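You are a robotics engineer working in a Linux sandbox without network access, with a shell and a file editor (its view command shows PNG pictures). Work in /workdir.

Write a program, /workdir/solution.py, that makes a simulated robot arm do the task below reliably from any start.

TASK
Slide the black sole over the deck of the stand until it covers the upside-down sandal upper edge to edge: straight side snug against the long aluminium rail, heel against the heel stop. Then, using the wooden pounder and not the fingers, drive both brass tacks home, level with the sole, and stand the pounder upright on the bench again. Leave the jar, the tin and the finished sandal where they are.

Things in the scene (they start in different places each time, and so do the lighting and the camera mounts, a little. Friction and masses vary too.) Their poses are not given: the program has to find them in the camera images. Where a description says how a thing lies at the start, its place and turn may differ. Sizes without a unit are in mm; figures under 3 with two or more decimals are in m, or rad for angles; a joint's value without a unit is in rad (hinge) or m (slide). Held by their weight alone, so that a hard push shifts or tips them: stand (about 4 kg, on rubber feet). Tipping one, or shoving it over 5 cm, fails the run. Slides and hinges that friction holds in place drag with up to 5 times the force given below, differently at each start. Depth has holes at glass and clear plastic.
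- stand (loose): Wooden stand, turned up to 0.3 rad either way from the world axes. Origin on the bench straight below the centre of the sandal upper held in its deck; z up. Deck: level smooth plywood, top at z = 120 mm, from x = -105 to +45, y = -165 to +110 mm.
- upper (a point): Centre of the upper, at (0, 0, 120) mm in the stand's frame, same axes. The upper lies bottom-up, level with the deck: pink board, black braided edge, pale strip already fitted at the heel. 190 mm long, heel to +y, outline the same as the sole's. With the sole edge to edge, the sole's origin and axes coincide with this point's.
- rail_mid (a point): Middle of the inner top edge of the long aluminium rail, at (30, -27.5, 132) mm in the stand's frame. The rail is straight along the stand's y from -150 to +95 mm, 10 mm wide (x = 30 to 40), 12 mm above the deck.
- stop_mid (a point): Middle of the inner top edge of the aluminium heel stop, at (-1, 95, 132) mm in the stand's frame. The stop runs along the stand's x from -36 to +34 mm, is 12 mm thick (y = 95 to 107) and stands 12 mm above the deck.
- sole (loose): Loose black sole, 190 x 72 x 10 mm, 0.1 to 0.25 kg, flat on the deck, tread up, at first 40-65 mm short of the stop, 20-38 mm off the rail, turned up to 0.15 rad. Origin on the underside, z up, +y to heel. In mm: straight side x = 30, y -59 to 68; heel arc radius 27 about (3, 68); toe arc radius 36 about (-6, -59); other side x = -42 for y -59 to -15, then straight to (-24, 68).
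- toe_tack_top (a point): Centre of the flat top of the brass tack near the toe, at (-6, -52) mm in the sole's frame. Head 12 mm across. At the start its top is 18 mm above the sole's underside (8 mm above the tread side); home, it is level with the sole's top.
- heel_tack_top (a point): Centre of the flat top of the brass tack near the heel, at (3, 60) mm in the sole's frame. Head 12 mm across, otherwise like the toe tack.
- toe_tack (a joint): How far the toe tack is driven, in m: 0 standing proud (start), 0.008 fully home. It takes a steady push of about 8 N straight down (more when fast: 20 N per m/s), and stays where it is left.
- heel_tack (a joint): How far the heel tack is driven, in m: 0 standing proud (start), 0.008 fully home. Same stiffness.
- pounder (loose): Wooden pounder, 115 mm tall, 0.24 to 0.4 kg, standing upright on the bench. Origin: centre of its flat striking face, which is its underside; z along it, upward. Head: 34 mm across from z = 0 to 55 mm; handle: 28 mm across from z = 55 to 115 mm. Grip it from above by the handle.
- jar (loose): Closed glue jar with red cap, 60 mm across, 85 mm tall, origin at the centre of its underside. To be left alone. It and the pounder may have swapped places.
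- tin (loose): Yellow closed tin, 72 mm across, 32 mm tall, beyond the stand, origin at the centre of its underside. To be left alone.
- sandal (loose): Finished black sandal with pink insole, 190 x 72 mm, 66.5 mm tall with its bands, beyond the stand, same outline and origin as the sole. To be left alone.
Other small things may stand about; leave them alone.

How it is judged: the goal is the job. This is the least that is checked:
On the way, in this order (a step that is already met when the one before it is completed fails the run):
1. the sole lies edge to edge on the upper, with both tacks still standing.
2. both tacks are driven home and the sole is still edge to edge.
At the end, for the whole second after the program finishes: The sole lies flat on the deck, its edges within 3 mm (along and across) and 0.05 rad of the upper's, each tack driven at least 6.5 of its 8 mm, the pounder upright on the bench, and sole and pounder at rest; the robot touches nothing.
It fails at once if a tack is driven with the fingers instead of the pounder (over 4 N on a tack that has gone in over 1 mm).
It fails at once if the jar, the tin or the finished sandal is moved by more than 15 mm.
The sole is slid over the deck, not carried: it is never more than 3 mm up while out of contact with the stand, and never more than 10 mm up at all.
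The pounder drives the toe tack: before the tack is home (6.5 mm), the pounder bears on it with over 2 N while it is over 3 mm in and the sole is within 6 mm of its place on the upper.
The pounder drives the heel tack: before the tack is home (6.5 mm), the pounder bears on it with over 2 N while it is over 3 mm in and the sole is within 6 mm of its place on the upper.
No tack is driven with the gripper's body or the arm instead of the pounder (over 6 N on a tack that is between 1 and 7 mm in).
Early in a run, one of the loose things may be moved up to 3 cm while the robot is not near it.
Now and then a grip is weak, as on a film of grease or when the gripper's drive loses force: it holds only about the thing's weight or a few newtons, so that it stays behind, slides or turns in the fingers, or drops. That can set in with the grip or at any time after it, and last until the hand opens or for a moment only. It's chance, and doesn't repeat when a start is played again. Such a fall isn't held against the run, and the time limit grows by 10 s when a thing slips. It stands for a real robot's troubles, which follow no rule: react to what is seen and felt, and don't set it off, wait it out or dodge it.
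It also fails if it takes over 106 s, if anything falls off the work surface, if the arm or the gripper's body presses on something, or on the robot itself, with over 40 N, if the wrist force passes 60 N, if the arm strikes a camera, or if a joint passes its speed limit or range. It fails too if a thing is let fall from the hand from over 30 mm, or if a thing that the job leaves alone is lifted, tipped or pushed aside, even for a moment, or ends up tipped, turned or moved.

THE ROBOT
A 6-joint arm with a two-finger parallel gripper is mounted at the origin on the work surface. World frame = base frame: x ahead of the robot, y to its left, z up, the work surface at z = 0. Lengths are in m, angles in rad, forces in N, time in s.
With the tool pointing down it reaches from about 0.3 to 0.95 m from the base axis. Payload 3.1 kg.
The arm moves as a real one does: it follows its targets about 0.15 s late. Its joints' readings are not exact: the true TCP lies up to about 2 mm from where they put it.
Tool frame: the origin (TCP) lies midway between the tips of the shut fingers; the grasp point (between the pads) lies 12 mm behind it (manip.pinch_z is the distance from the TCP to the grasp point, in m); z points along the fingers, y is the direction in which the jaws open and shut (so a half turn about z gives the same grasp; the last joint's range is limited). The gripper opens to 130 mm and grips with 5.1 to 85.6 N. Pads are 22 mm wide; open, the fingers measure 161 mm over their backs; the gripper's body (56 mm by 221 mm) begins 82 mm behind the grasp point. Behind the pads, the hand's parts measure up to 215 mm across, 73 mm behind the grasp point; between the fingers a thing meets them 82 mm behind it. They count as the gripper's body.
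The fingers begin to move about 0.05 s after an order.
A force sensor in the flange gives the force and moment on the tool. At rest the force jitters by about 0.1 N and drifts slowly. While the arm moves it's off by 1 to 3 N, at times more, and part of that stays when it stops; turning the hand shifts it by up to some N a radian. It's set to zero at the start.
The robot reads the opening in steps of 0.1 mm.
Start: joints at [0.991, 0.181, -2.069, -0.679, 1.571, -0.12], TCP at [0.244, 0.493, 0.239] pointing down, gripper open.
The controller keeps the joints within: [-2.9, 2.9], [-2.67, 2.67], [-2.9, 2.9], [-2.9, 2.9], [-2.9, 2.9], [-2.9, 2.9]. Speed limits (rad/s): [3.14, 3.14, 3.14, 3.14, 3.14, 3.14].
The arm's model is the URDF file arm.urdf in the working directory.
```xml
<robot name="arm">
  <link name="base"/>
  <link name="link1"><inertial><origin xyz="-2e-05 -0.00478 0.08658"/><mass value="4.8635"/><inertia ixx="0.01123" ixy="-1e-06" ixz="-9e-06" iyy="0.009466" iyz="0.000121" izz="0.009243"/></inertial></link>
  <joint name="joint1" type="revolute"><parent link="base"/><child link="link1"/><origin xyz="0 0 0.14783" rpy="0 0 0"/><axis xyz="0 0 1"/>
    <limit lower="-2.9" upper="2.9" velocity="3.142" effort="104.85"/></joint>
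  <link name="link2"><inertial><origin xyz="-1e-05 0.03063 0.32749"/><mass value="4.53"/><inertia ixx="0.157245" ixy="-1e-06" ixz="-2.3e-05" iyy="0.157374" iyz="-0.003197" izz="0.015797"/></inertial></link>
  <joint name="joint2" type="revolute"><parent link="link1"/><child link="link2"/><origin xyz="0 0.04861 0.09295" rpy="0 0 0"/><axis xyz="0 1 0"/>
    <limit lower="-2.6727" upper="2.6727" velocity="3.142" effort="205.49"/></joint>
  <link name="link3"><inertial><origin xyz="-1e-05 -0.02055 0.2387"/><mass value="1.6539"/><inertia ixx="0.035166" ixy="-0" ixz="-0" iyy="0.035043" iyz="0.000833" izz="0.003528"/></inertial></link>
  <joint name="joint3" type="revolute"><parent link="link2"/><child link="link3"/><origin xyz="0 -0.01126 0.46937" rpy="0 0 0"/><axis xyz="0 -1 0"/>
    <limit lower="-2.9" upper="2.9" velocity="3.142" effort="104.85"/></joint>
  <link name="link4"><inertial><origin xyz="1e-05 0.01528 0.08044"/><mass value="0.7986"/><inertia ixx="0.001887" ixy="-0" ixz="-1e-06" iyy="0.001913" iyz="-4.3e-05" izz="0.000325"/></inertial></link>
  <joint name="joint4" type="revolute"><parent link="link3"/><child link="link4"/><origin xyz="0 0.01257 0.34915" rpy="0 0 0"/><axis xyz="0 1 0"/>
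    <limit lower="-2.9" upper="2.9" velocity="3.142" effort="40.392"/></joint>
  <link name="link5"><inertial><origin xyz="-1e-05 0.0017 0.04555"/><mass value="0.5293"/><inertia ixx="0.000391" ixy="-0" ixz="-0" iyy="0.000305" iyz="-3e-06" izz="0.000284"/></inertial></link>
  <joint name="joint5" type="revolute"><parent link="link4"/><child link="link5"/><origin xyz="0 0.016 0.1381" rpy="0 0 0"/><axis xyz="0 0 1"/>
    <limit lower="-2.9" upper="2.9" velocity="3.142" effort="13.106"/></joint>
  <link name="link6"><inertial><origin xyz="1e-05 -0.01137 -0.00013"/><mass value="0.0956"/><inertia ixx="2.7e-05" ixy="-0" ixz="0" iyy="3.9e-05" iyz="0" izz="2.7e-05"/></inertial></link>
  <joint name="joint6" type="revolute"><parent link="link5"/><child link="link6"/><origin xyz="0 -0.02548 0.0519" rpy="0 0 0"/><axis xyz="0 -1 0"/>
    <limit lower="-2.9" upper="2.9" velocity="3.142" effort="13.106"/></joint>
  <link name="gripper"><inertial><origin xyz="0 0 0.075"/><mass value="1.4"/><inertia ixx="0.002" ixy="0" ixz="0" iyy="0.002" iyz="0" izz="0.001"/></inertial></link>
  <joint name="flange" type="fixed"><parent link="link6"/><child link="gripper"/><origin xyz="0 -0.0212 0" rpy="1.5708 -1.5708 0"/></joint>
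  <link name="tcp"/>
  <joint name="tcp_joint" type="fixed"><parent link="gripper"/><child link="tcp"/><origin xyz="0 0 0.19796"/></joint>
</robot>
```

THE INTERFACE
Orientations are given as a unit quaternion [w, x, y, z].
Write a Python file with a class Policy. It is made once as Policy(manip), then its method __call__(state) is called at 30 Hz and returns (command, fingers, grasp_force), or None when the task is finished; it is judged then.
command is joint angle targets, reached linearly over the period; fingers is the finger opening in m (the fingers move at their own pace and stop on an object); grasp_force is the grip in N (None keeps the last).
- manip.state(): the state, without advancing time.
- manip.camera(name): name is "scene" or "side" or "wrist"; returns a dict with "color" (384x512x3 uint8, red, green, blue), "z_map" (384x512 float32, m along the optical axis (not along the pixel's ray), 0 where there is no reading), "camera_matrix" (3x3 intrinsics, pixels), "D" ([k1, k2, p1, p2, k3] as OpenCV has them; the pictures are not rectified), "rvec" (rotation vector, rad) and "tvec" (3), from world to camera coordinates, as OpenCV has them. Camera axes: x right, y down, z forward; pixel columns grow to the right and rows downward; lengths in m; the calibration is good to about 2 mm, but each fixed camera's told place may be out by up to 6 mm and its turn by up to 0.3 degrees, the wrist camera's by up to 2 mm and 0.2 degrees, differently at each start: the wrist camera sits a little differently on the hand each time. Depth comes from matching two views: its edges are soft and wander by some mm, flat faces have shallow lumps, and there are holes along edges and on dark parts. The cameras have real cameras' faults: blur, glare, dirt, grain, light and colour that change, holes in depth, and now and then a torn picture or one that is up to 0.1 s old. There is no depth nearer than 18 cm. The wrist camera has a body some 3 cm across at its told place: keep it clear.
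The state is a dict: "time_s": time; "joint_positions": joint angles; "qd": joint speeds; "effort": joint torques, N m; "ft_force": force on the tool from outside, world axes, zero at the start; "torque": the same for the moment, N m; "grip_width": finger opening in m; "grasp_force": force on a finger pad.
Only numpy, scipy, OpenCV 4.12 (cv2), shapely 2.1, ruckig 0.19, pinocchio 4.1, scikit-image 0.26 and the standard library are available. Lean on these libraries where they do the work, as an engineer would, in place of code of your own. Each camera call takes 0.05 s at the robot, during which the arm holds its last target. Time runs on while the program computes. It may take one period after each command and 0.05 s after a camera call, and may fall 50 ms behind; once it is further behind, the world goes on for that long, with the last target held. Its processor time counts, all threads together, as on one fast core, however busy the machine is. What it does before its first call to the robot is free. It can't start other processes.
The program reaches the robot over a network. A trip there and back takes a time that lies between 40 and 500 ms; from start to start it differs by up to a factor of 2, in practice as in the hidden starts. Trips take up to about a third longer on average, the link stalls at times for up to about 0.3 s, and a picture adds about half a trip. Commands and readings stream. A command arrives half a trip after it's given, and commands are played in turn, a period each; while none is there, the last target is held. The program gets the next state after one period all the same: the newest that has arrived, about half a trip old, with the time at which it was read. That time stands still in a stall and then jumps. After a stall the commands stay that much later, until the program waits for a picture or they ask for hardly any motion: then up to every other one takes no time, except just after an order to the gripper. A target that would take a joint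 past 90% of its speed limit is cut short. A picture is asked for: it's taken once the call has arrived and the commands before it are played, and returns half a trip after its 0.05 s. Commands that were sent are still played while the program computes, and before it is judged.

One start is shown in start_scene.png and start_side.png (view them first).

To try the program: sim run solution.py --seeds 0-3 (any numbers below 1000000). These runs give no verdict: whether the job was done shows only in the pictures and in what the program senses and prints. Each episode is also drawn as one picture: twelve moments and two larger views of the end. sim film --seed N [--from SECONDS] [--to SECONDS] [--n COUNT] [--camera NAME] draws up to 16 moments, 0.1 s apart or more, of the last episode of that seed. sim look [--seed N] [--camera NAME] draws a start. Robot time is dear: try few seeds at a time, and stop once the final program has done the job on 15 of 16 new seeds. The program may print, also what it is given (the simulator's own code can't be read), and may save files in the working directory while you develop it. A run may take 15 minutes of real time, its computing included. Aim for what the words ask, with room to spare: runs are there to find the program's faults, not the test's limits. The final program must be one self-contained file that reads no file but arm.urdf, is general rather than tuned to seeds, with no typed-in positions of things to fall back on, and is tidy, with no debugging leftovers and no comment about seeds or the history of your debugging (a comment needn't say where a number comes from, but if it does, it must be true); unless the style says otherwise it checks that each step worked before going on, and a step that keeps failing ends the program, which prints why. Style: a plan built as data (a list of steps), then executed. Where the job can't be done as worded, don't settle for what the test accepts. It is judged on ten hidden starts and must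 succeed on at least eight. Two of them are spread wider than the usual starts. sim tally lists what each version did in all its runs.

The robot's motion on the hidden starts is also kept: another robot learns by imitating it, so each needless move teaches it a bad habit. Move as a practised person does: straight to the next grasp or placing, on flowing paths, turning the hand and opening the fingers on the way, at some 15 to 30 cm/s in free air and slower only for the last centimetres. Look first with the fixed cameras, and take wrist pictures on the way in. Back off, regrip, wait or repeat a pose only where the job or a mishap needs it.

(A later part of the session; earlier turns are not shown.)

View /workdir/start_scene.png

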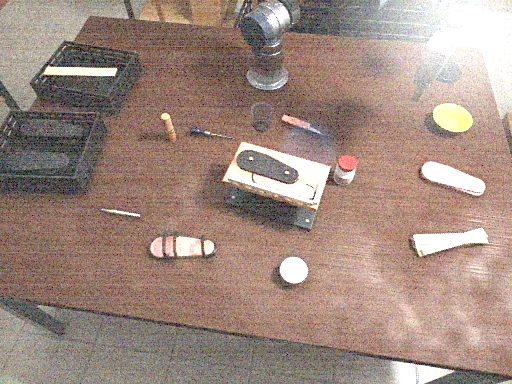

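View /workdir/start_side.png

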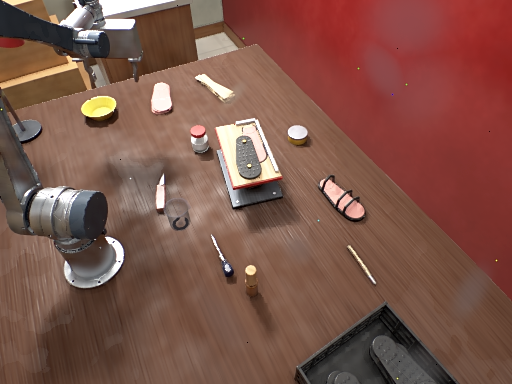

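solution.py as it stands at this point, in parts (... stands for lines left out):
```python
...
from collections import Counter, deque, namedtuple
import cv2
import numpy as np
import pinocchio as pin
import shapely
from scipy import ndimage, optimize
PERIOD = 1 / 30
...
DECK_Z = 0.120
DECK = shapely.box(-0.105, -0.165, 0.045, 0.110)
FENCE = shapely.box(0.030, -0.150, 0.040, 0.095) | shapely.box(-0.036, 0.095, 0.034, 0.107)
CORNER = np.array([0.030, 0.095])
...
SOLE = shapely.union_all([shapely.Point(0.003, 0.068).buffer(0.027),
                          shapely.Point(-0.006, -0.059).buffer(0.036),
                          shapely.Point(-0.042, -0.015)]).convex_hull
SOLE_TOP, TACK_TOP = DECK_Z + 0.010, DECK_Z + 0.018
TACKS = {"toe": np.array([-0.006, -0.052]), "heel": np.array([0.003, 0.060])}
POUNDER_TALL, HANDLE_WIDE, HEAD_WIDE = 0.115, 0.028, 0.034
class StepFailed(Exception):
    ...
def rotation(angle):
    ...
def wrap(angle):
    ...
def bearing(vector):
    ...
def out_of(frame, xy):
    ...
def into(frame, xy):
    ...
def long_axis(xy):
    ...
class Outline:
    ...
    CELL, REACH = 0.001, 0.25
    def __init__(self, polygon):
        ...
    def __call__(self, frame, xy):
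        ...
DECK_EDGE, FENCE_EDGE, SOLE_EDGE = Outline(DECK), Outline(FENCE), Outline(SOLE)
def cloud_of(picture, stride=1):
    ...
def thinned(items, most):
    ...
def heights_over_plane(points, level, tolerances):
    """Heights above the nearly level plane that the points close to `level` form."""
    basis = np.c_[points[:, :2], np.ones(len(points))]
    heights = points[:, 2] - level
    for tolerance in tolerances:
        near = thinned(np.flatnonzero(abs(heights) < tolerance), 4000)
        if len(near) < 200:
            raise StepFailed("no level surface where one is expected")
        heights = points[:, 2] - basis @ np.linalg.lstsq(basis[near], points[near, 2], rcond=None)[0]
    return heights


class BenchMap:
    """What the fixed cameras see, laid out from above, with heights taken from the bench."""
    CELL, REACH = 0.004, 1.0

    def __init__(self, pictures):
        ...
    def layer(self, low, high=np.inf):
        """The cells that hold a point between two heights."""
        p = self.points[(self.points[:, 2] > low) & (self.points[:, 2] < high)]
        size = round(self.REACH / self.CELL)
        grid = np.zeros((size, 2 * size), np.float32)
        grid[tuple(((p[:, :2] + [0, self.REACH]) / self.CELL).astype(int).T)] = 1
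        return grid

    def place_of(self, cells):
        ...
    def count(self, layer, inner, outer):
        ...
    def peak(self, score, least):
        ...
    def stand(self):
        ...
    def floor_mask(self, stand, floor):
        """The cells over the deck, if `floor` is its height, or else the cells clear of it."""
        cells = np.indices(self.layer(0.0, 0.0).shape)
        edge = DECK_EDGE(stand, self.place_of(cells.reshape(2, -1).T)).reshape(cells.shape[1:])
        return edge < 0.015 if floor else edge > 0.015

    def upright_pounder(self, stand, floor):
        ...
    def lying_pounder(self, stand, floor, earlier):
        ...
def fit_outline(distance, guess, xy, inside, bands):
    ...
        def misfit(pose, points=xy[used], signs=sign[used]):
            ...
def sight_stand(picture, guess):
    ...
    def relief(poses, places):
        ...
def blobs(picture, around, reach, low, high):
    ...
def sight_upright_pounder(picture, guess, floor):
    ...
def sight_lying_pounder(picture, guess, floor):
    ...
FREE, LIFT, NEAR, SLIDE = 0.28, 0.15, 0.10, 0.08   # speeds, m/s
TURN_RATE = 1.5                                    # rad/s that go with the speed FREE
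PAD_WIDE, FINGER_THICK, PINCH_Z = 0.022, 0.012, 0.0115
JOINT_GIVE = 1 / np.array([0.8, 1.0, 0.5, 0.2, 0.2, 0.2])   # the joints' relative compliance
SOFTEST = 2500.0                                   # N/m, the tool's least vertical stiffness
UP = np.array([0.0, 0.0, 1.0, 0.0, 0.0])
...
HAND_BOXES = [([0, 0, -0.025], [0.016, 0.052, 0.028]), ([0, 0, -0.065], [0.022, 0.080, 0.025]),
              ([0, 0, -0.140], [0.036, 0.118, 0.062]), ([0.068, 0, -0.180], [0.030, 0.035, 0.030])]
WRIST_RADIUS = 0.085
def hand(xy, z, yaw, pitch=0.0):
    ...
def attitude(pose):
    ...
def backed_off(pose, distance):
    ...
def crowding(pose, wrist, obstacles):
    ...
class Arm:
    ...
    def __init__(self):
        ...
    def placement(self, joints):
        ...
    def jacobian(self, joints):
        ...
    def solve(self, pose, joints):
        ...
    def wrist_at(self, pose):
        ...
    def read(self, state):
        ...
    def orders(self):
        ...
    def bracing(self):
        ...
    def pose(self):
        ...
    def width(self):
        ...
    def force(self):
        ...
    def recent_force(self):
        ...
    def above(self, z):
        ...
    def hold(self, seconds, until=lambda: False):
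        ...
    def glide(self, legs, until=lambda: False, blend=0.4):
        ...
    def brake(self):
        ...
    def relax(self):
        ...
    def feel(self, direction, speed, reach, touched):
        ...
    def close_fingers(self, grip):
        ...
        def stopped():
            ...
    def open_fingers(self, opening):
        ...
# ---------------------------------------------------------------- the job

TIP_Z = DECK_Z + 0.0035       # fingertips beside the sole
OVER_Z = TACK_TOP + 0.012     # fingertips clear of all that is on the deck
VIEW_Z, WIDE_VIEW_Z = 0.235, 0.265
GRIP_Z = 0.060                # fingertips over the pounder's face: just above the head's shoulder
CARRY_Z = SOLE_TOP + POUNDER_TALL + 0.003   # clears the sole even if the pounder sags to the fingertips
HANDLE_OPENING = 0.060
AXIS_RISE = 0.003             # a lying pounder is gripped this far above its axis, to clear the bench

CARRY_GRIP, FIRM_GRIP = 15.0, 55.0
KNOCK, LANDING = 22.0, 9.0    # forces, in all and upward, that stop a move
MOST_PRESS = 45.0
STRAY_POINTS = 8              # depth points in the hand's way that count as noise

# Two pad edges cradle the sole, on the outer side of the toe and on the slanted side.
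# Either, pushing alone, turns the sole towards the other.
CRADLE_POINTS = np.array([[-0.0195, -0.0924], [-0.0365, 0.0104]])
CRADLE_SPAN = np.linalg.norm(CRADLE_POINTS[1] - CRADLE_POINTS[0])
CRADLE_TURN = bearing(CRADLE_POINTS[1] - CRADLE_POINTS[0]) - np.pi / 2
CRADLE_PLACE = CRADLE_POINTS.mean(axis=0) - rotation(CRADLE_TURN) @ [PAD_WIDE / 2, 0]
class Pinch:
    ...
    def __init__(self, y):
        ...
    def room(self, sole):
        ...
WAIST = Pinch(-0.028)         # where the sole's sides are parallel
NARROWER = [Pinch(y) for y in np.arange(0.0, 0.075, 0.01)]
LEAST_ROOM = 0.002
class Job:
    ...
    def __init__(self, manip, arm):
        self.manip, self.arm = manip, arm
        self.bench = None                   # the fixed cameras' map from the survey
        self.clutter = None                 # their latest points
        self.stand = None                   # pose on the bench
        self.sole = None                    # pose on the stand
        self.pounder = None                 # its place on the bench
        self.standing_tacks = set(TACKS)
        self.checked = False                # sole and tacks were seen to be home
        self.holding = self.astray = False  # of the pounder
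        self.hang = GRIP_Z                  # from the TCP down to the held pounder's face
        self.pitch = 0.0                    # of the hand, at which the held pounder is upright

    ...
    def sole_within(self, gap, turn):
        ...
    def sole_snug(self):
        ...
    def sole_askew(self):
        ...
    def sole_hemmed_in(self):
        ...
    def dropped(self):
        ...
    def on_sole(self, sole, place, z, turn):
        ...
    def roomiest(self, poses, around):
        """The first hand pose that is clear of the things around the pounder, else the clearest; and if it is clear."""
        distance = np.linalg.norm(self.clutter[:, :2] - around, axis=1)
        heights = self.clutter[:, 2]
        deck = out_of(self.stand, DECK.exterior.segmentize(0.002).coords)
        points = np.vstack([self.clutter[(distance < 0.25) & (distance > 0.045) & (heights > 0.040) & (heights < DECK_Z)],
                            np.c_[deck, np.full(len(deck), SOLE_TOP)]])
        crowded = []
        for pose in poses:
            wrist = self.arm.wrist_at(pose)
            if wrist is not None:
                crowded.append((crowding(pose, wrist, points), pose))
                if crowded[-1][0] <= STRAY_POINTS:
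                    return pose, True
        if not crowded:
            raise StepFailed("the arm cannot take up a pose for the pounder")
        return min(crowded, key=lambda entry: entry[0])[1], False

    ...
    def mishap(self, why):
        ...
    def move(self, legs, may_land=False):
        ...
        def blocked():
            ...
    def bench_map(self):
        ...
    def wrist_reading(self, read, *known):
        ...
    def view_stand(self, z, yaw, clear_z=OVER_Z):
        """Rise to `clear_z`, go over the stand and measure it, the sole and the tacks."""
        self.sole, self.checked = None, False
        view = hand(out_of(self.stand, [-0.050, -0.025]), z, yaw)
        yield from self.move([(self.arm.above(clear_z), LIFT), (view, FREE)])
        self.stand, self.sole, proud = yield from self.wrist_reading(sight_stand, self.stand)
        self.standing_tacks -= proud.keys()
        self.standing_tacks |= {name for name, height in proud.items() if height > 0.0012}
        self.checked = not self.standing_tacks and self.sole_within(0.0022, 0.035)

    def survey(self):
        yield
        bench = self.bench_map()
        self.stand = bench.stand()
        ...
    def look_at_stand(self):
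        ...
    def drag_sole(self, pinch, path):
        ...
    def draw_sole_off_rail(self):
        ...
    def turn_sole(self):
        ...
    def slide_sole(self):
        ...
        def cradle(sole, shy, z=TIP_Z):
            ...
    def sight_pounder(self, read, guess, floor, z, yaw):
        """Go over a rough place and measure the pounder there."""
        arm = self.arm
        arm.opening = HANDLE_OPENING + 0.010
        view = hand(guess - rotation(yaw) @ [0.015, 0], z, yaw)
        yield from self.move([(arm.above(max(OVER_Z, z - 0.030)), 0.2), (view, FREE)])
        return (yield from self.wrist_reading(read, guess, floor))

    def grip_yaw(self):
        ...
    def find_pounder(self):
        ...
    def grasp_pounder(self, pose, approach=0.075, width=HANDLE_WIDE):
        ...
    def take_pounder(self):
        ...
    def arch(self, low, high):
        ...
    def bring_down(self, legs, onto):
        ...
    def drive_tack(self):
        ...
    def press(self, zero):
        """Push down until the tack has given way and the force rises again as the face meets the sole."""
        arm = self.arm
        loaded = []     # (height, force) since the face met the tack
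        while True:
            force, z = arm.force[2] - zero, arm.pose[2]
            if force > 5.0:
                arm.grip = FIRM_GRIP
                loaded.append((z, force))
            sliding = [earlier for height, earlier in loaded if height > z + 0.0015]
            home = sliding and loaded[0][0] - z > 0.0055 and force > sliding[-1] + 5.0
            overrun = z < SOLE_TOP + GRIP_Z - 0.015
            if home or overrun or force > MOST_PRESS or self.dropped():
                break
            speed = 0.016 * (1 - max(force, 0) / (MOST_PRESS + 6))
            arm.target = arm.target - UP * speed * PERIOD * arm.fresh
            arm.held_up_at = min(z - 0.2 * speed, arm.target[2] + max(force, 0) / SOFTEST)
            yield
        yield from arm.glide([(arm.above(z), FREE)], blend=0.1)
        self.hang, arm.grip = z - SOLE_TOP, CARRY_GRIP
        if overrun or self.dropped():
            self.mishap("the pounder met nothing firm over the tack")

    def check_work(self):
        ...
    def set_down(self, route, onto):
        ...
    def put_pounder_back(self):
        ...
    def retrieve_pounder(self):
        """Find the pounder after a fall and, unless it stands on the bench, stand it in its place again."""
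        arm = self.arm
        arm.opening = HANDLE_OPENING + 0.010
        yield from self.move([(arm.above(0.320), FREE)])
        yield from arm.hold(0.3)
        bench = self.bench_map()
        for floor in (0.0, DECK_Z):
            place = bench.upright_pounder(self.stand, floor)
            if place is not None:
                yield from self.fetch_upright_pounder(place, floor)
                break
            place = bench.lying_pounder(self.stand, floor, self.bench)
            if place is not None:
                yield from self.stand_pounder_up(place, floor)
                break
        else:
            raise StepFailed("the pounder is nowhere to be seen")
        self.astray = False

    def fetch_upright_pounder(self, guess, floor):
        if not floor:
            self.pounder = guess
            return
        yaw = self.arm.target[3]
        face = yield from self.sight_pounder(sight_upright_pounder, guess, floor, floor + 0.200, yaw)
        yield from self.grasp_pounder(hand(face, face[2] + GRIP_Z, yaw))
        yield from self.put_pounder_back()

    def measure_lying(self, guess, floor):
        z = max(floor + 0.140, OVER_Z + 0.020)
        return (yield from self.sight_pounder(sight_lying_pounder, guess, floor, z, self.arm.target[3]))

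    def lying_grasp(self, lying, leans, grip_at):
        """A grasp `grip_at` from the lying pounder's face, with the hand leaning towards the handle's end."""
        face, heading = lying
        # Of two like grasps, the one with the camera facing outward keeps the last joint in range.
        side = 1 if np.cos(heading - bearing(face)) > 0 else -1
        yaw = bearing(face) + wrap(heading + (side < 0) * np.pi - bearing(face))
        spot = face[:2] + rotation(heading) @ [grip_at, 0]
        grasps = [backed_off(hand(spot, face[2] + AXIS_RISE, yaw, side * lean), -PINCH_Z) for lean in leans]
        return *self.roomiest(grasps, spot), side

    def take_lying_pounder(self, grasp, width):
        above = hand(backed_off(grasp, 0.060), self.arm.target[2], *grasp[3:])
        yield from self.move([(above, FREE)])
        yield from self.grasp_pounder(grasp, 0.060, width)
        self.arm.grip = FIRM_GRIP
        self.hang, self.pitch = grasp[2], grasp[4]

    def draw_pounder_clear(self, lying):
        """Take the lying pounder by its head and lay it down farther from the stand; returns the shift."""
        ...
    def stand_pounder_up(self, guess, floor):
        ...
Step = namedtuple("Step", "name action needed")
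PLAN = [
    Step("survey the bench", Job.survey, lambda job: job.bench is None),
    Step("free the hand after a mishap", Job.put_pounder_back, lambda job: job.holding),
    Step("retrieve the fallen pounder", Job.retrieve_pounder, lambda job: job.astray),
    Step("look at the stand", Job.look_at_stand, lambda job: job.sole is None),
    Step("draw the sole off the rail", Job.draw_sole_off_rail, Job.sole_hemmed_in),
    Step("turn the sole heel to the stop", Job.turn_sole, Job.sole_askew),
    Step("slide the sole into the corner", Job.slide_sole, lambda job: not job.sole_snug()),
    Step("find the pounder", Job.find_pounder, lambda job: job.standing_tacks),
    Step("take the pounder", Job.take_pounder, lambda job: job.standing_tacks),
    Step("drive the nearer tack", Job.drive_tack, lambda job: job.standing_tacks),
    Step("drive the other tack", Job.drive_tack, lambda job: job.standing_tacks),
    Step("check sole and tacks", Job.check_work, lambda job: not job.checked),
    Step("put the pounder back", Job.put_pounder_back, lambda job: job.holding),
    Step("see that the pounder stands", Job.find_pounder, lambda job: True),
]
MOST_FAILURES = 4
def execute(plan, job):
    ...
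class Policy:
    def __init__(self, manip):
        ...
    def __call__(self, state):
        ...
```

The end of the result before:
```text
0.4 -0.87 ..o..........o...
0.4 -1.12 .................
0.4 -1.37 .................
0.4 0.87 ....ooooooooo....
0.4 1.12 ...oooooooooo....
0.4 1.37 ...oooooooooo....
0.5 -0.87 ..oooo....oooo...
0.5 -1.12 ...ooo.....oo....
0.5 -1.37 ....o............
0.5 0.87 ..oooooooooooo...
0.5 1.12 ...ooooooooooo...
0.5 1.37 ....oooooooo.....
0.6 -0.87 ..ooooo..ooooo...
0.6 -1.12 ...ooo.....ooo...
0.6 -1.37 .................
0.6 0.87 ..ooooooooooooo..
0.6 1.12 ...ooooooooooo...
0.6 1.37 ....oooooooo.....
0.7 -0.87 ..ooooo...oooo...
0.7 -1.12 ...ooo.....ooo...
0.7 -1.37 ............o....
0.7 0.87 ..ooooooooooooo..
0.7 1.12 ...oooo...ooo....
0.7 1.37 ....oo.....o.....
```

```bash
cd /workdir; python3 - <<'E'
s=open('solution.py').read()
def cut(a,b,new):
    global s
    i=s.index(a);j=s.index(b,i);s=s[:i]+new+s[j:]
cut("    def lying_grasp","    def take_lying",'''    def lying_grasp(self, lying, leans, grip_at):
        """A grasp `grip_at` from the lying pounder's face, with the hand leaning towards the handle's end.

        Also returns whether it is clear, and +1 or -1 as the hand's yaw points to the handle or to the head.
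        """
        face, heading = lying
        spot = face[:2] + rotation(heading) @ [grip_at, 0]
        yaws = {side: bearing(face) + wrap(heading + (side < 0) * np.pi - bearing(face)) for side in (-1, 1)}
        grasps = [backed_off(hand(spot, face[2] + AXIS_RISE, yaw, side * lean), -PINCH_Z)
                  for lean in leans for side, yaw in yaws.items()]
        grasp, clear = self.roomiest(grasps, spot)
        return grasp, clear, np.sign(np.cos(grasp[3] - heading))

''')
open('solution.py','w').write(s)
E
cat solution.py wrap.py meddle.py > devm.py
t(){ echo "$2" > mode.txt; echo "=== $2"; sim run devm.py --seeds $1 | grep -v "run$"; }
t 42,102 "nearer d>0.16 20"; t 100,101 "back e>0.03 20"
```

```text
=== nearer d>0.16 20
seed 42: ran (56.88 s, 0.12 s of it while the program computed)
  peaks (forces smoothed over 0.04 s; joint_speed as a share of its limit): {'wrist_N': 26.89, 'joint_speed': 0.48}
  printed:
      2.9 stand [0.6562 0.1373 0.1313] sole [-36.867  -40.9039  82.8529] tacks [7.8, 7.8]
      10.1 stand [0.6559 0.1375 0.1301] sole [-0.1417 -0.015  -3.6358] tacks [8.0, 7.9]
      12.6 upright [ 0.4398 -0.3342 -0.0002]
      MEDDLE 15.6833 [ 0.5159 -0.1868  0.2088  0.2952  0.    ]
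    16.8 s, drive the nearer tack: the pounder slipped out of the fingers
      19.6 lying (array([ 0.5424, -0.1508,  0.0164]), np.float64(0.9307086478305084))
      27.2 lying (array([ 0.5369, -0.243 ,  0.0163]), np.float64(0.935598380608102))
      37.3 stand [0.6562 0.1375 0.1308] sole [-0.1736 -0.2685  1.0383] tacks [7.7, 7.9]
      39.8 upright [ 0.4404 -0.333  -0.0001]
       hang 63.3 F [-4.1 -1.8 21.5]
       hang 63.0 F [-3.  -1.8 19.4]
      50.3 stand [0.6561 0.1375 0.1328] sole [-0.0812  0.104  -4.5984] tacks [0.1, 0.1]
      55.3 upright [ 0.4404 -0.3342 -0.0002]
    Done: the sole is in place, both tacks are home and the pounder stands on the bench.
    log data/r_25225853.pkl
seed 102: ran (30.04 s, 0.13 s of it while the program computed)
  peaks (forces smoothed over 0.04 s; joint_speed as a share of its limit): {'wrist_N': 47.0, 'joint_speed': 0.29}
  printed:
      2.8 stand [ 0.5768  0.151  -0.1089] sole [-25.9718 -53.7409  15.964 ] tacks [7.8, 7.8]
      9.9 stand [ 0.5769  0.151  -0.1098] sole [ 0.0089  0.1668 -3.717 ] tacks [8.0, 7.9]
      11.7 upright [ 0.4826  0.3467 -0.0003]
      MEDDLE 15.4417 [0.5818 0.2168 0.2426 0.855  0.    ]
       hang 69.9 F [-4.1  0.3 46.9]
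       hang 67.4 F [-5.4 -0.6 25.8]
      23.9 stand [ 0.5766  0.1512 -0.1088] sole [-0.0104 -0.6842  6.2811] tacks [0.4, -0.1]
      28.3 upright [ 0.4844  0.3493 -0.0003]
    Done: the sole is in place, both tacks are home and the pounder stands on the bench.
    log data/r_25183007.pkl
seed 42 drawn, picture: /workdir/pics/film_36_42.png
seed 102 drawn, picture: /workdir/pics/film_36_102.png
=== back e>0.03 20
seed 100: ran (41.12 s)
  peaks (forces smoothed over 0.04 s; joint_speed as a share of its limit): {'wrist_N': 26.72, 'joint_speed': 0.69}
  printed:
      3.4 stand [ 0.6295 -0.0622 -0.2655] sole [-20.9143 -50.4199 120.7224] tacks [7.7, 7.8]
      10.6 stand [ 0.6294 -0.0625 -0.2654] sole [-0.1357  0.1102 -0.3082] tacks [8.1, 7.5]
      12.8 upright [ 0.5066 -0.4182  0.    ]
       hang 60.2 F [-7.3  2.1 23. ]
       hang 60.1 F [-6.8  1.8 17.8]
      22.8 stand [ 0.6292 -0.0626 -0.2646] sole [-0.2811  0.0119 -4.4623] tacks [0.3, 0.1]
      MEDDLE 23.8583 [ 0.5412 -0.2426  0.247  -0.1016  0.    ]
    25.0 s, put the pounder back: the pounder slipped out of the fingers
      retake sight_upright_pounder the pounder is not standing where it should
      retake sight_upright_pounder the pounder is not standing where it should
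      retake sight_upright_pounder the pounder is not standing where it should
    26.7 s, see that the pounder stands: the pounder is not standing where it should
      30.0 lying (array([ 0.5124, -0.2909,  0.0163]), np.float64(4.126256174338513))
      39.4 upright [ 0.5065 -0.4207 -0.0001]
    Done: the sole is in place, both tacks are home and the pounder stands on the bench.
    log data/r_25294282.pkl
seed 101: ran (48.28 s, 0.07 s of it while the program computed)
  peaks (forces smoothed over 0.04 s; joint_speed as a share of its limit): {'wrist_N': 30.15, 'joint_speed': 0.73}
  printed:
      3.0 stand [0.5433 0.035  0.0682] sole [  -49.1112   -55.7211 -3009.2791] tacks [8.1, 7.8]
      10.9 stand [0.5435 0.0347 0.0679] sole [-25.6672 -29.6722  -2.126 ] tacks [7.8, 7.9]
      17.6 stand [0.5435 0.0346 0.0682] sole [-0.2069 -0.2852 -2.0465] tacks [7.8, 7.6]
      19.9 upright [ 0.4964 -0.3782 -0.0001]
       hang 60.1 F [-3.   0.5 26.2]
       hang 59.8 F [-1.9 -0.4 18.9]
      30.0 stand [0.5435 0.0344 0.0686] sole [-0.3761 -0.2625 -2.9824] tacks [0.1, 0.1]
      MEDDLE 31.1 [ 0.4958 -0.1663  0.2474  0.2317  0.    ]
    32.2 s, put the pounder back: the pounder slipped out of the fingers
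      retake sight_upright_pounder the pounder is not standing where it should
      retake sight_upright_pounder the pounder is not standing where it should
      retake sight_upright_pounder the pounder is not standing where it should
    33.8 s, see that the pounder stands: the pounder is not standing where it should
      37.2 lying (array([ 0.478 , -0.2194,  0.0162]), np.float64(4.334912894734274))
      46.6 upright [ 0.4959 -0.3795 -0.    ]
    Done: the sole is in place, both tacks are home and the pounder stands on the bench.
    log data/r_25305008.pkl
seed 100 drawn, picture: /workdir/pics/film_38_100.png
seed 101 drawn, picture: /workdir/pics/film_38_101.png
```

```bash
cd /workdir; python3 - <<'E'
s=open('solution.py').read()
s=s.replace("HANDLE_OPENING + 0.010","HANDLE_OPENING").replace("HANDLE_OPENING = 0.060","HANDLE_OPENING = 0.065")
open('solution.py','w').write(s)
E
cat > meddle2.py <<'E'

_o = [float(v) for v in open('mode.txt').read().split()]
_st = BenchMap.stand
def _st2(self):
    r = _st(self); r[:2] += rotation(r[2]) @ _o[:2]; return r
BenchMap.stand = _st2
LEAST_ROOM = _o[2]
E
cat solution.py wrap.py meddle2.py > devm.py
t(){ echo "$2" > mode.txt; echo "=== $2"; sim run devm.py --seeds $1 | grep -v "run$"; }
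t 22 "-0.033 0 0.009"; t 32 "0.025 -0.025 0.002"; t 105 "0.0 0.035 0.002"
```

```text
=== -0.033 0 0.009
seed 22: ran (43.08 s)
  peaks (forces smoothed over 0.04 s; joint_speed as a share of its limit): {'wrist_N': 27.98, 'joint_speed': 0.5}
  printed:
      3.4 stand [ 0.5549 -0.0875  0.1051] sole [  -32.9994   -51.9852 -3079.6744] tacks [7.8, 7.8]
      9.1 stand [ 0.5551 -0.0881  0.1062] sole [  -39.6663   -49.9456 -3081.9938] tacks [7.6, 7.5]
      17.0 stand [ 0.5552 -0.0882  0.1054] sole [-25.3306 -30.585    1.7558] tacks [7.8, 7.9]
      23.6 stand [ 0.5551 -0.0884  0.1064] sole [-0.3122  0.0307 -5.9578] tacks [8.3, 7.6]
      26.2 upright [ 0.5356  0.3663 -0.0002]
       hang 60.1 F [-4.5  1.4 23.7]
       hang 59.6 F [-4.4  2.1 21.5]
      36.4 stand [ 0.5553 -0.0884  0.1048] sole [-0.2623  0.295  -4.6771] tacks [0.5, 0.2]
      41.4 upright [ 0.534   0.3673 -0.0004]
    Done: the sole is in place, both tacks are home and the pounder stands on the bench.
    log data/r_25406001.pkl
seed 22 drawn, picture: /workdir/pics/film_39_22.png
=== 0.025 -0.025 0.002
seed 32: ran (35.68 s, 0.07 s of it while the program computed)
  peaks (forces smoothed over 0.04 s; joint_speed as a share of its limit): {'wrist_N': 29.91, 'joint_speed': 0.46}
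  printed:
      3.0 stand [ 0.5342  0.0577 -0.0964] sole [ -45.2106  -48.4526 3038.3425] tacks [7.7, 7.6]
      10.9 stand [ 0.5345  0.0579 -0.0977] sole [-25.2842 -32.455   13.2983] tacks [8.3, 7.5]
      17.2 stand [ 0.5345  0.0579 -0.0982] sole [-0.1311 -0.0226 -3.5316] tacks [7.7, 8.0]
      19.2 upright [ 0.5849 -0.2563 -0.0001]
       hang 59.8 F [-6.1  1.4 24.4]
       hang 59.3 F [-6.7  0.5 25. ]
      29.5 stand [ 0.5345  0.0577 -0.0973] sole [-0.3782 -0.3066 -5.4046] tacks [0.1, -0.0]
      34.0 upright [ 0.5854 -0.2573 -0.0003]
    Done: the sole is in place, both tacks are home and the pounder stands on the bench.
    log data/r_25475946.pkl
seed 32 drawn, picture: /workdir/pics/film_40_32.png
=== 0.0 0.035 0.002
seed 105: ran (26.67 s)
  peaks (forces smoothed over 0.04 s; joint_speed as a share of its limit): {'wrist_N': 25.91, 'joint_speed': 0.26}
  printed:
      2.6 stand [0.5551 0.1104 0.0184] sole [-31.2329 -60.2927   8.5115] tacks [8.1, 8.0]
      9.4 stand [0.5549 0.1104 0.0179] sole [-0.2302 -0.2883 -4.0035] tacks [7.9, 7.7]
      11.1 upright [ 0.4734  0.362  -0.    ]
       hang 60.3 F [-1.2 -2.5 19.6]
       hang 59.7 F [-2.7 -2.5 21.5]
      20.6 stand [0.5548 0.1103 0.0188] sole [-0.2601 -0.0491 -2.375 ] tacks [0.2, 0.0]
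      25.1 upright [ 0.4732  0.362  -0.0001]
    Done: the sole is in place, both tacks are home and the pounder stands on the bench.
    log data/r_25528364.pkl
seed 105 drawn, picture: /workdir/pics/film_41_105.png
```

```bash
cd /workdir; python3 - <<'E'
s=open('solution.py').read()
def rep(a,b):
    global s
    assert s.count(a)==1,(a,s.count(a)); s=s.replace(a,b)
rep("MOST_PRESS = 45.0","MOST_PRESS = 47.0             # the hardest push on a tack")
rep("(MOST_PRESS + 6))","(MOST_PRESS + 5))")
rep("CARRY_GRIP, FIRM_GRIP = 15.0, 55.0","CARRY_GRIP, FIRM_GRIP = 15.0, 55.0   # the lighter grip slips before a knock can overload the wrist")
rep('''        self.checked = not self.standing_tacks and self.sole_within(0.0022, 0.035)
''','''        self.checked = not self.standing_tacks and self.sole_within(0.0022, 0.035)
        if self.checked:
            print(f"Sole off by {self.sole[0] * 1000:.1f} mm across, {self.sole[1] * 1000:.1f} mm along, "
                  f"{self.sole[2]:.3f} rad" + "".join(f"; {name} tack {height * 1000:.1f} mm proud"
                                                      for name, height in proud.items()))
''')
rep('''        points = np.vstack([self.clutter[(distance < 0.25) & (distance > 0.045) & (heights > 0.040) & (heights < DECK_Z)],
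                            np.c_[deck, np.full(len(deck), SOLE_TOP)]])''','''        beside = (distance > 0.045) & (distance < 0.40) & (heights > 0.040) & (heights < DECK_Z)
        points = np.vstack([self.clutter[beside], np.c_[deck, np.full(len(deck), SOLE_TOP)]])''')
rep('''        """The first hand pose that is clear of the things around the pounder, else the clearest; and if it is clear."""''','''        """The first pose clear of the things around the pounder, else the clearest; and whether it is clear."""''')
rep("        self.stand = None                   # pose on the bench\n        self.sole = None                    # pose on the stand\n        self.pounder = None                 # its place on the bench",
"        self.stand = None                   # its pose on the bench\n        self.sole = None                    # its pose on the stand\n        self.pounder = None                 # its standing place on the bench")
rep('''    def fetch_upright_pounder(self, guess, floor):
''','''    def fetch_upright_pounder(self, guess, floor):
        """On the bench it may stay where it has landed; from the deck it is taken back to its place."""
''')
rep("        cells = np.indices(self.layer(0.0, 0.0).shape)","        cells = np.indices(self.SHAPE)")
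rep('''        size = round(self.REACH / self.CELL)
        grid = np.zeros((size, 2 * size), np.float32)''','''        grid = np.zeros(self.SHAPE, np.float32)''')
rep("    CELL, REACH = 0.004, 1.0\n","    CELL, REACH = 0.004, 1.0\n    SHAPE = round(REACH / CELL), round(2 * REACH / CELL)\n")
open('solution.py','w').write(s)
E
awk 'length>120{print FILENAME": "FNR}' solution.py; wc -l solution.py; sed -n '/^# -* the job/,$p' solution.py
```

```text
967 solution.py
# ---------------------------------------------------------------- the job

TIP_Z = DECK_Z + 0.0035       # fingertips beside the sole
OVER_Z = TACK_TOP + 0.012     # fingertips clear of all that is on the deck
VIEW_Z, WIDE_VIEW_Z = 0.235, 0.265
GRIP_Z = 0.060                # fingertips over the pounder's face: just above the head's shoulder
CARRY_Z = SOLE_TOP + POUNDER_TALL + 0.003   # clears the sole even if the pounder sags to the fingertips
HANDLE_OPENING = 0.065
AXIS_RISE = 0.003             # a lying pounder is gripped this far above its axis, to clear the bench

CARRY_GRIP, FIRM_GRIP = 15.0, 55.0   # the lighter grip slips before a knock can overload the wrist
KNOCK, LANDING = 22.0, 9.0    # forces, in all and upward, that stop a move
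MOST_PRESS = 47.0             # the hardest push on a tack
STRAY_POINTS = 8              # depth points in the hand's way that count as noise

# Two pad edges cradle the sole, on the outer side of the toe and on the slanted side.
# Either, pushing alone, turns the sole towards the other.
CRADLE_POINTS = np.array([[-0.0195, -0.0924], [-0.0365, 0.0104]])
CRADLE_SPAN = np.linalg.norm(CRADLE_POINTS[1] - CRADLE_POINTS[0])
CRADLE_TURN = bearing(CRADLE_POINTS[1] - CRADLE_POINTS[0]) - np.pi / 2
CRADLE_PLACE = CRADLE_POINTS.mean(axis=0) - rotation(CRADLE_TURN) @ [PAD_WIDE / 2, 0]


class Pinch:
    """A grasp across the sole at a given y of its frame."""

    def __init__(self, y):
        left, _, right, _ = (SOLE & shapely.box(-1, y - PAD_WIDE / 2, 1, y + PAD_WIDE / 2)).bounds
        self.place, self.width = np.array([(left + right) / 2, y]), right - left
        self.opening = self.width + 0.010
        half = np.array([self.opening / 2 + FINGER_THICK, PAD_WIDE / 2])
        self.corners = np.array(shapely.box(*self.place - half, *self.place + half).exterior.coords)

    def room(self, sole):
        """The gap between the open fingers and the rail."""
        return CORNER[0] - out_of(sole, self.corners)[:, 0].max()


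WAIST = Pinch(-0.028)         # where the sole's sides are parallel
NARROWER = [Pinch(y) for y in np.arange(0.0, 0.075, 0.01)]
LEAST_ROOM = 0.002


class Job:
    """The steps, and what is known of the scene. Knowledge that may be stale is set to None."""

    def __init__(self, manip, arm):
        self.manip, self.arm = manip, arm
        self.bench = None                   # the fixed cameras' map from the survey
        self.clutter = None                 # their latest points
        self.stand = None                   # its pose on the bench
        self.sole = None                    # its pose on the stand
        self.pounder = None                 # its standing place on the bench
        self.standing_tacks = set(TACKS)
        self.checked = False                # sole and tacks were seen to be home
        self.holding = self.astray = False  # of the pounder
        self.hang = GRIP_Z                  # from the TCP down to the held pounder's face
        self.pitch = 0.0                    # of the hand, at which the held pounder is upright

    # What is known

    def sole_within(self, gap, turn):
        return abs(self.sole[:2]).max() < gap and abs(self.sole[2]) < turn

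    def sole_snug(self):
        return self.checked or self.sole_within(0.0015, 0.02)

    def sole_askew(self):
        return abs(self.sole[2]) > 0.4

    def sole_hemmed_in(self):
        return self.sole_askew() and WAIST.room(self.sole) < LEAST_ROOM

    def dropped(self):
        return self.holding and self.arm.width < HANDLE_WIDE - 0.008

    def on_sole(self, sole, place, z, turn):
        return hand(out_of(self.stand, out_of(sole, place)), z, self.stand[2] + sole[2] + turn)

    def roomiest(self, poses, around):
        """The first pose clear of the things around the pounder, else the clearest; and whether it is clear."""
        distance = np.linalg.norm(self.clutter[:, :2] - around, axis=1)
        heights = self.clutter[:, 2]
        deck = out_of(self.stand, DECK.exterior.segmentize(0.002).coords)
        beside = (distance > 0.045) & (distance < 0.40) & (heights > 0.040) & (heights < DECK_Z)
        points = np.vstack([self.clutter[beside], np.c_[deck, np.full(len(deck), SOLE_TOP)]])
        crowded = []
        for pose in poses:
            wrist = self.arm.wrist_at(pose)
            if wrist is not None:
                crowded.append((crowding(pose, wrist, points), pose))
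                if crowded[-1][0] <= STRAY_POINTS:
                    return pose, True
        if not crowded:
            raise StepFailed("the arm cannot take up a pose for the pounder")
        return min(crowded, key=lambda entry: entry[0])[1], False

    # Moving and looking

    def mishap(self, why):
        """Forget what a knock or a fall here may have changed, and fail the step."""
        at = self.arm.pose[:2]
        if DECK_EDGE(self.stand, at)[0] < 0.060:
            self.sole, self.checked = None, False
        if self.dropped():
            self.holding, self.astray = False, np.linalg.norm(at - self.pounder) > 0.030
            why = "the pounder slipped out of the fingers"
        raise StepFailed(why)

    def move(self, legs, may_land=False):
        """Glide, watching for knocks and for the loss of the pounder; True if it ends by landing on something."""
        arm = self.arm
        free = False    # the first readings may still show the previous contact

        def blocked():
            nonlocal free
            size, upward = np.linalg.norm(arm.force), arm.force[2]
            free = free or (size < KNOCK * 0.7 and upward < LANDING / 2)
            return free and (size > KNOCK or may_land and upward > LANDING)

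        if not (yield from arm.glide(legs, lambda: self.dropped() or blocked())):
            return False
        yield from arm.brake() if self.dropped() else arm.relax()
        if self.dropped() or not may_land or np.linalg.norm(arm.target[:2] - legs[-1][0][:2]) > 0.008:
            self.mishap("the hand met something on its way")
        return True

    def bench_map(self):
        bench = BenchMap([self.manip.camera(name) for name in ("scene", "side")])
        self.clutter = bench.points
        return bench

    def wrist_reading(self, read, *known):
        """Let the hand settle and read a wrist picture; take another if it is spoilt."""
        yield from self.arm.hold(0.17)
        for _ in range(2):
            try:
                return read(self.manip.camera("wrist"), *known)
            except StepFailed:
                yield
        return read(self.manip.camera("wrist"), *known)

    def view_stand(self, z, yaw, clear_z=OVER_Z):
        """Rise to `clear_z`, go over the stand and measure it, the sole and the tacks."""
        self.sole, self.checked = None, False
        view = hand(out_of(self.stand, [-0.050, -0.025]), z, yaw)
        yield from self.move([(self.arm.above(clear_z), LIFT), (view, FREE)])
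        self.stand, self.sole, proud = yield from self.wrist_reading(sight_stand, self.stand)
        self.standing_tacks -= proud.keys()
        self.standing_tacks |= {name for name, height in proud.items() if height > 0.0012}
        self.checked = not self.standing_tacks and self.sole_within(0.0022, 0.035)
        if self.checked:
            print(f"Sole off by {self.sole[0] * 1000:.1f} mm across, {self.sole[1] * 1000:.1f} mm along, "
                  f"{self.sole[2]:.3f} rad" + "".join(f"; {name} tack {height * 1000:.1f} mm proud"
                                                      for name, height in proud.items()))

    def survey(self):
        yield
        bench = self.bench_map()
        self.stand = bench.stand()
        if self.pounder is None:
            self.pounder = bench.upright_pounder(self.stand, 0.0)
        if self.pounder is None:
            raise StepFailed("the pounder is not to be seen")
        self.bench = bench

    def look_at_stand(self):
        if self.arm.opening == 0:
            yield from self.arm.open_fingers(self.arm.width + 0.010)
        try:
            yield from self.view_stand(WIDE_VIEW_Z, self.stand[2])
        except StepFailed:
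            self.bench = None
            raise

    # The sole

    def drag_sole(self, pinch, path):
        """Pinch the sole, slide it through the poses of `path`, let go and look."""
        arm = self.arm
        jaws = -np.sign(self.sole[2]) * np.pi / 2
        arm.opening = pinch.opening
        yield from self.move([(self.on_sole(self.sole, pinch.place, OVER_Z + 0.010, jaws), FREE),
                              (self.on_sole(self.sole, pinch.place, TIP_Z, jaws), SLIDE)])
        yield from arm.close_fingers(CARRY_GRIP)
        if abs(arm.width - pinch.width) > 0.006:
            self.mishap("the fingers missed the sole")
        z = min(arm.pose[2], TIP_Z + 0.001)
        yield from self.move([(self.on_sole(sole, pinch.place, z, jaws), speed) for sole, speed in path])
        yield from arm.hold(0.1)
        yield from arm.open_fingers(pinch.opening)
        yield from self.view_stand(VIEW_Z, self.stand[2] + CRADLE_TURN, OVER_Z + 0.010)

    def draw_sole_off_rail(self):
        pinch = next((pinch for pinch in NARROWER if pinch.room(self.sole) >= LEAST_ROOM), None)
        if pinch is None:
            raise StepFailed("no finger fits between the sole and the rail")
        yield from self.drag_sole(pinch, [(self.sole - [0.015 - WAIST.room(self.sole), 0, 0], SLIDE)])
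        if self.sole_hemmed_in():
            raise StepFailed("the sole is still too close to the rail")

    def turn_sole(self):
        """Swing the sole round on the deck, giving the rail and the stop a berth."""
        outline = np.vstack([SOLE.exterior.coords, WAIST.corners])
        path = np.linspace(self.sole, [-0.022, -0.030, 0], 25)[1:]
        for sole in path:
            sole[:2] -= np.maximum(out_of(sole, outline).max(axis=0) - CORNER + 0.007, 0)
        yield from self.drag_sole(WAIST, [(sole, 0.22) for sole in path])
        if self.sole_askew():
            raise StepFailed("the sole did not turn with the hand")

    def slide_sole(self):
        """Push the sole towards the corner, then feel it home: first to the rail, then along it to the stop."""
        arm = self.arm

        def cradle(sole, shy, z=TIP_Z):
            return self.on_sole(np.array(sole), CRADLE_PLACE - shy, z, CRADLE_TURN)

        arm.opening, arm.grip = CRADLE_SPAN, FIRM_GRIP
        shy = np.array([0.009, 0.005])
        yield from self.move([(cradle(self.sole, shy, OVER_Z), FREE), (cradle(self.sole, shy), SLIDE),
                              (cradle(self.sole, shy / 4), SLIDE / 2), (cradle([-0.004, -0.009, 0], 0), SLIDE)])

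        # With the toe finger eased off, the side finger alone lays the sole flat against the rail.
        arm.opening = CRADLE_SPAN + 0.012
        across, along = np.c_[rotation(self.stand[2]).T, [0, 0]]
        zero = arm.recent_force()
        yield from arm.feel(across, 0.007, 0.016, lambda: (zero - arm.force) @ across > 2.5)
        # The share of the sideways force discounts the rail's friction.
        yield from arm.feel(along, 0.011, 0.030, lambda: (zero - arm.force) @ (along - 0.4 * across) > 3.0)
        yield from arm.open_fingers(CRADLE_SPAN + 0.022)
        yield from self.view_stand(VIEW_Z, arm.target[3])
        if not self.sole_snug():
            raise StepFailed("the sole is not snug in the corner")

    # The pounder

    def sight_pounder(self, read, guess, floor, z, yaw):
        """Go over a rough place and measure the pounder there."""
        arm = self.arm
        arm.opening = HANDLE_OPENING
        view = hand(guess - rotation(yaw) @ [0.015, 0], z, yaw)
        yield from self.move([(arm.above(max(OVER_Z, z - 0.030)), 0.2), (view, FREE)])
        return (yield from self.wrist_reading(read, guess, floor))

    def grip_yaw(self):
        """A yaw for the upright pounder's handle: the present one, if that leaves the hand room."""
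        outward = bearing(self.pounder)
        present = np.clip(self.arm.target[3], outward - 1.5, outward + 1.5)
        yaws = [present + turn for turn in (0, 0.4, -0.4, 0.8, -0.8, 1.2, -1.2)]
        return self.roomiest([hand(self.pounder, GRIP_Z, yaw) for yaw in yaws], self.pounder)[0][3]

    def find_pounder(self):
        try:
            face = yield from self.sight_pounder(sight_upright_pounder, self.pounder, 0.0, 0.180, self.grip_yaw())
        except StepFailed:
            self.astray = True
            raise
        self.pounder = face[:2]

    def grasp_pounder(self, pose, approach=0.075, width=HANDLE_WIDE):
        arm = self.arm
        arm.opening = HANDLE_OPENING
        yield from self.move([(backed_off(pose, approach), 0.2), (pose, 0.13)])
        yield from arm.close_fingers(CARRY_GRIP)
        if abs(arm.width - width) > 0.003:
            yield from arm.open_fingers(HANDLE_OPENING)
            raise StepFailed("the fingers missed the pounder")
        self.holding, self.hang, self.pitch = True, GRIP_Z, 0.0

    def take_pounder(self):
        yield from self.grasp_pounder(hand(self.pounder, GRIP_Z, self.grip_yaw()))

    def arch(self, low, high):
        """Waypoints up from a pose by the bench that reach the height of `high` short of the deck."""
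        line = np.linspace(low, high, 30)
        top = line[np.argmax(DECK_EDGE(self.stand, line[:, :2]) < 0.060)]
        return [low + 0.090 * UP, hand(top, high[2], *top[3:])]

    def bring_down(self, legs, onto):
        """Carry the pounder along `legs`, and down to just short of `onto`; returns the force in free air."""
        landed = yield from self.move([*legs, (onto + 0.005 * UP, NEAR)], may_land=True)
        return min(self.arm.recent_force()[2], -2.0) if landed else self.arm.recent_force()[2]

    def drive_tack(self):
        """Drive the nearest standing tack."""
        arm = self.arm
        places = {name: out_of(self.stand, out_of(self.sole, TACKS[name])) for name in self.standing_tacks}
        name = min(places, key=lambda tack: np.linalg.norm(places[tack] - arm.target[:2]))
        onto = hand(places[name], TACK_TOP + self.hang, arm.target[3])
        if arm.target[2] < DECK_Z:
            over = hand(onto, CARRY_Z, onto[3])
            legs = [(pose, FREE) for pose in [*self.arch(arm.target, over), over]] + [(onto + 0.025 * UP, LIFT)]
        else:
            over = onto + 0.025 * UP
            legs = [(arm.above(over[2]), LIFT), (over, FREE)]
        zero = yield from self.bring_down(legs, onto)
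        yield from self.press(zero)
        self.standing_tacks.remove(name)

    def press(self, zero):
        """Push down until the tack has given way and the force rises again as the face meets the sole."""
        arm = self.arm
        loaded = []     # (height, force) since the face met the tack
        while True:
            force, z = arm.force[2] - zero, arm.pose[2]
            if force > 5.0:
                arm.grip = FIRM_GRIP
                loaded.append((z, force))
            sliding = [earlier for height, earlier in loaded if height > z + 0.0015]
            home = sliding and loaded[0][0] - z > 0.0055 and force > sliding[-1] + 5.0
            overrun = z < SOLE_TOP + GRIP_Z - 0.015
            if home or overrun or force > MOST_PRESS or self.dropped():
                break
            speed = 0.016 * (1 - max(force, 0) / (MOST_PRESS + 5))
            arm.target = arm.target - UP * speed * PERIOD * arm.fresh
            arm.held_up_at = min(z - 0.2 * speed, arm.target[2] + max(force, 0) / SOFTEST)
            yield
        yield from arm.glide([(arm.above(z), FREE)], blend=0.1)
        self.hang, arm.grip = z - SOLE_TOP, CARRY_GRIP
        if overrun or self.dropped():
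            self.mishap("the pounder met nothing firm over the tack")

    def check_work(self):
        yield from self.view_stand(CARRY_Z, self.arm.target[3], TACK_TOP + self.hang + 0.015)
        if not self.checked:
            raise StepFailed("a tack still stands proud" if self.standing_tacks else "the sole has shifted")

    def set_down(self, route, onto):
        """Carry the pounder along `route`, feel for the bench and let go."""
        arm = self.arm
        zero = yield from self.bring_down([*route, (onto + 0.030 * UP, FREE)], onto)
        yield from arm.feel([0, 0, -1], 0.015, 0.025, lambda: arm.force[2] - zero > 3.5)
        self.holding = False
        yield from arm.open_fingers(HANDLE_OPENING)

    def put_pounder_back(self):
        arm = self.arm
        onto = hand(self.pounder, self.hang, arm.target[3], self.pitch)
        route = []
        if np.linalg.norm(arm.target[:2] - self.pounder) > 0.020:
            start = arm.above(CARRY_Z)
            route = [(start, LIFT)] + [(pose, FREE) for pose in self.arch(onto, start)[::-1]]
        yield from self.set_down(route, onto)

    def retrieve_pounder(self):
        """Find the pounder after a fall and, unless it stands on the bench, stand it in its place again."""
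        arm = self.arm
        arm.opening = HANDLE_OPENING
        yield from self.move([(arm.above(0.320), FREE)])
        yield from arm.hold(0.3)
        bench = self.bench_map()
        for floor in (0.0, DECK_Z):
            place = bench.upright_pounder(self.stand, floor)
            if place is not None:
                yield from self.fetch_upright_pounder(place, floor)
                break
            place = bench.lying_pounder(self.stand, floor, self.bench)
            if place is not None:
                yield from self.stand_pounder_up(place, floor)
                break
        else:
            raise StepFailed("the pounder is nowhere to be seen")
        self.astray = False

    def fetch_upright_pounder(self, guess, floor):
        """On the bench it may stay where it has landed; from the deck it is taken back to its place."""
        if not floor:
            self.pounder = guess
            return
        yaw = self.arm.target[3]
        face = yield from self.sight_pounder(sight_upright_pounder, guess, floor, floor + 0.200, yaw)
        yield from self.grasp_pounder(hand(face, face[2] + GRIP_Z, yaw))
        yield from self.put_pounder_back()

    def measure_lying(self, guess, floor):
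        z = max(floor + 0.140, OVER_Z + 0.020)
        return (yield from self.sight_pounder(sight_lying_pounder, guess, floor, z, self.arm.target[3]))

    def lying_grasp(self, lying, leans, grip_at):
        """A grasp `grip_at` from the lying pounder's face, with the hand leaning towards the handle's end.

        Also returns whether it is clear, and +1 or -1 as the hand's yaw points to the handle or to the head.
        """
        face, heading = lying
        spot = face[:2] + rotation(heading) @ [grip_at, 0]
        yaws = {side: bearing(face) + wrap(heading + (side < 0) * np.pi - bearing(face)) for side in (-1, 1)}
        grasps = [backed_off(hand(spot, face[2] + AXIS_RISE, yaw, side * lean), -PINCH_Z)
                  for lean in leans for side, yaw in yaws.items()]
        grasp, clear = self.roomiest(grasps, spot)
        return grasp, clear, np.sign(np.cos(grasp[3] - heading))

    def take_lying_pounder(self, grasp, width):
        above = hand(backed_off(grasp, 0.060), self.arm.target[2], *grasp[3:])
        yield from self.move([(above, FREE)])
        yield from self.grasp_pounder(grasp, 0.060, width)
        self.arm.grip = FIRM_GRIP
        self.hang, self.pitch = grasp[2], grasp[4]

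    def draw_pounder_clear(self, lying):
        """Take the lying pounder by its head and lay it down farther from the stand; returns the shift."""
        grasp, clear, _ = self.lying_grasp(lying, (0.0, -0.35, 0.35, -0.7), 0.038)
        if not clear:
            raise StepFailed("the fallen pounder is out of the hand's reach")
        yield from self.take_lying_pounder(grasp, HEAD_WIDE)
        local = into(self.stand, grasp[:2])
        away = rotation(self.stand[2]) @ (local - np.clip(local, DECK.bounds[:2], DECK.bounds[2:]))
        shift = np.r_[0.090 * away / np.linalg.norm(away), 0, 0, 0]
        yield from self.set_down([(grasp + 0.030 * UP, LIFT)], grasp + shift)
        return shift[:2]

    def stand_pounder_up(self, guess, floor):
        """Take the lying pounder with the hand leaning over its handle, and swing it upright."""
        leans, grip_at = (0.7, 0.45, 0.2), 0.082
        lying = yield from self.measure_lying(guess, floor)
        grasp, clear, side = self.lying_grasp(lying, leans, grip_at)
        if not clear and not floor:
            shift = yield from self.draw_pounder_clear(lying)
            lying = yield from self.measure_lying(guess + shift, floor)
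            grasp, _, side = self.lying_grasp(lying, leans, grip_at)
        yield from self.take_lying_pounder(grasp, HANDLE_WIDE)

        yaws = grasp[3] + np.array(sorted(np.arange(-3.2, 3.3, 0.4), key=abs))
        stood = [hand(self.pounder, grip_at, yaw, grasp[4] - side * np.pi / 2) for yaw in yaws]
        onto, _ = self.roomiest([backed_off(pose, -PINCH_Z) for pose in stood], self.pounder)
        self.hang, self.pitch = onto[2], onto[4]
        by_deck = DECK_EDGE(self.stand, np.linspace(grasp, onto, 10)[:, :2]).min() < 0.150
        high = CARRY_Z if by_deck else OVER_Z
        yield from self.set_down([(self.arm.above(high), 0.2), (hand(onto, high, *onto[3:]), 0.2)], onto)


# ---------------------------------------------------------------- the plan

Step = namedtuple("Step", "name action needed")

PLAN = [
    Step("survey the bench", Job.survey, lambda job: job.bench is None),
    Step("free the hand after a mishap", Job.put_pounder_back, lambda job: job.holding),
    Step("retrieve the fallen pounder", Job.retrieve_pounder, lambda job: job.astray),
    Step("look at the stand", Job.look_at_stand, lambda job: job.sole is None),
    Step("draw the sole off the rail", Job.draw_sole_off_rail, Job.sole_hemmed_in),
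    Step("turn the sole heel to the stop", Job.turn_sole, Job.sole_askew),
    Step("slide the sole into the corner", Job.slide_sole, lambda job: not job.sole_snug()),
    Step("find the pounder", Job.find_pounder, lambda job: job.standing_tacks),
    Step("take the pounder", Job.take_pounder, lambda job: job.standing_tacks),
    Step("drive the nearer tack", Job.drive_tack, lambda job: job.standing_tacks),
    Step("drive the other tack", Job.drive_tack, lambda job: job.standing_tacks),
    Step("check sole and tacks", Job.check_work, lambda job: not job.checked),
    Step("put the pounder back", Job.put_pounder_back, lambda job: job.holding),
    Step("see that the pounder stands", Job.find_pounder, lambda job: True),
]
MOST_FAILURES = 4


def execute(plan, job):
    """Run the steps that are needed, in turn; start over after a failure, unless that step keeps failing."""
    failures = Counter()
    while True:
        for step in plan:
            try:
                if step.needed(job):
                    yield from step.action(job)
            except StepFailed as failure:
                print(f"{job.arm.state['time_s']:.1f} s, {step.name}: {failure}")
                failures[step.name] += 1
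                if failures[step.name] == MOST_FAILURES:
                    print(f"Giving up: '{step.name}' failed {MOST_FAILURES} times.")
                    return
                break
        else:
            print("Done: the sole is in place, both tacks are home and the pounder stands on the bench.")
            return


class Policy:
    def __init__(self, manip):
        self.arm = Arm()
        self.job = Job(manip, self.arm)
        self.progress = execute(PLAN, self.job)

    def __call__(self, state):
        self.arm.read(state)
        try:
            next(self.progress)
        except StopIteration:
            return None
        return self.arm.orders()
```

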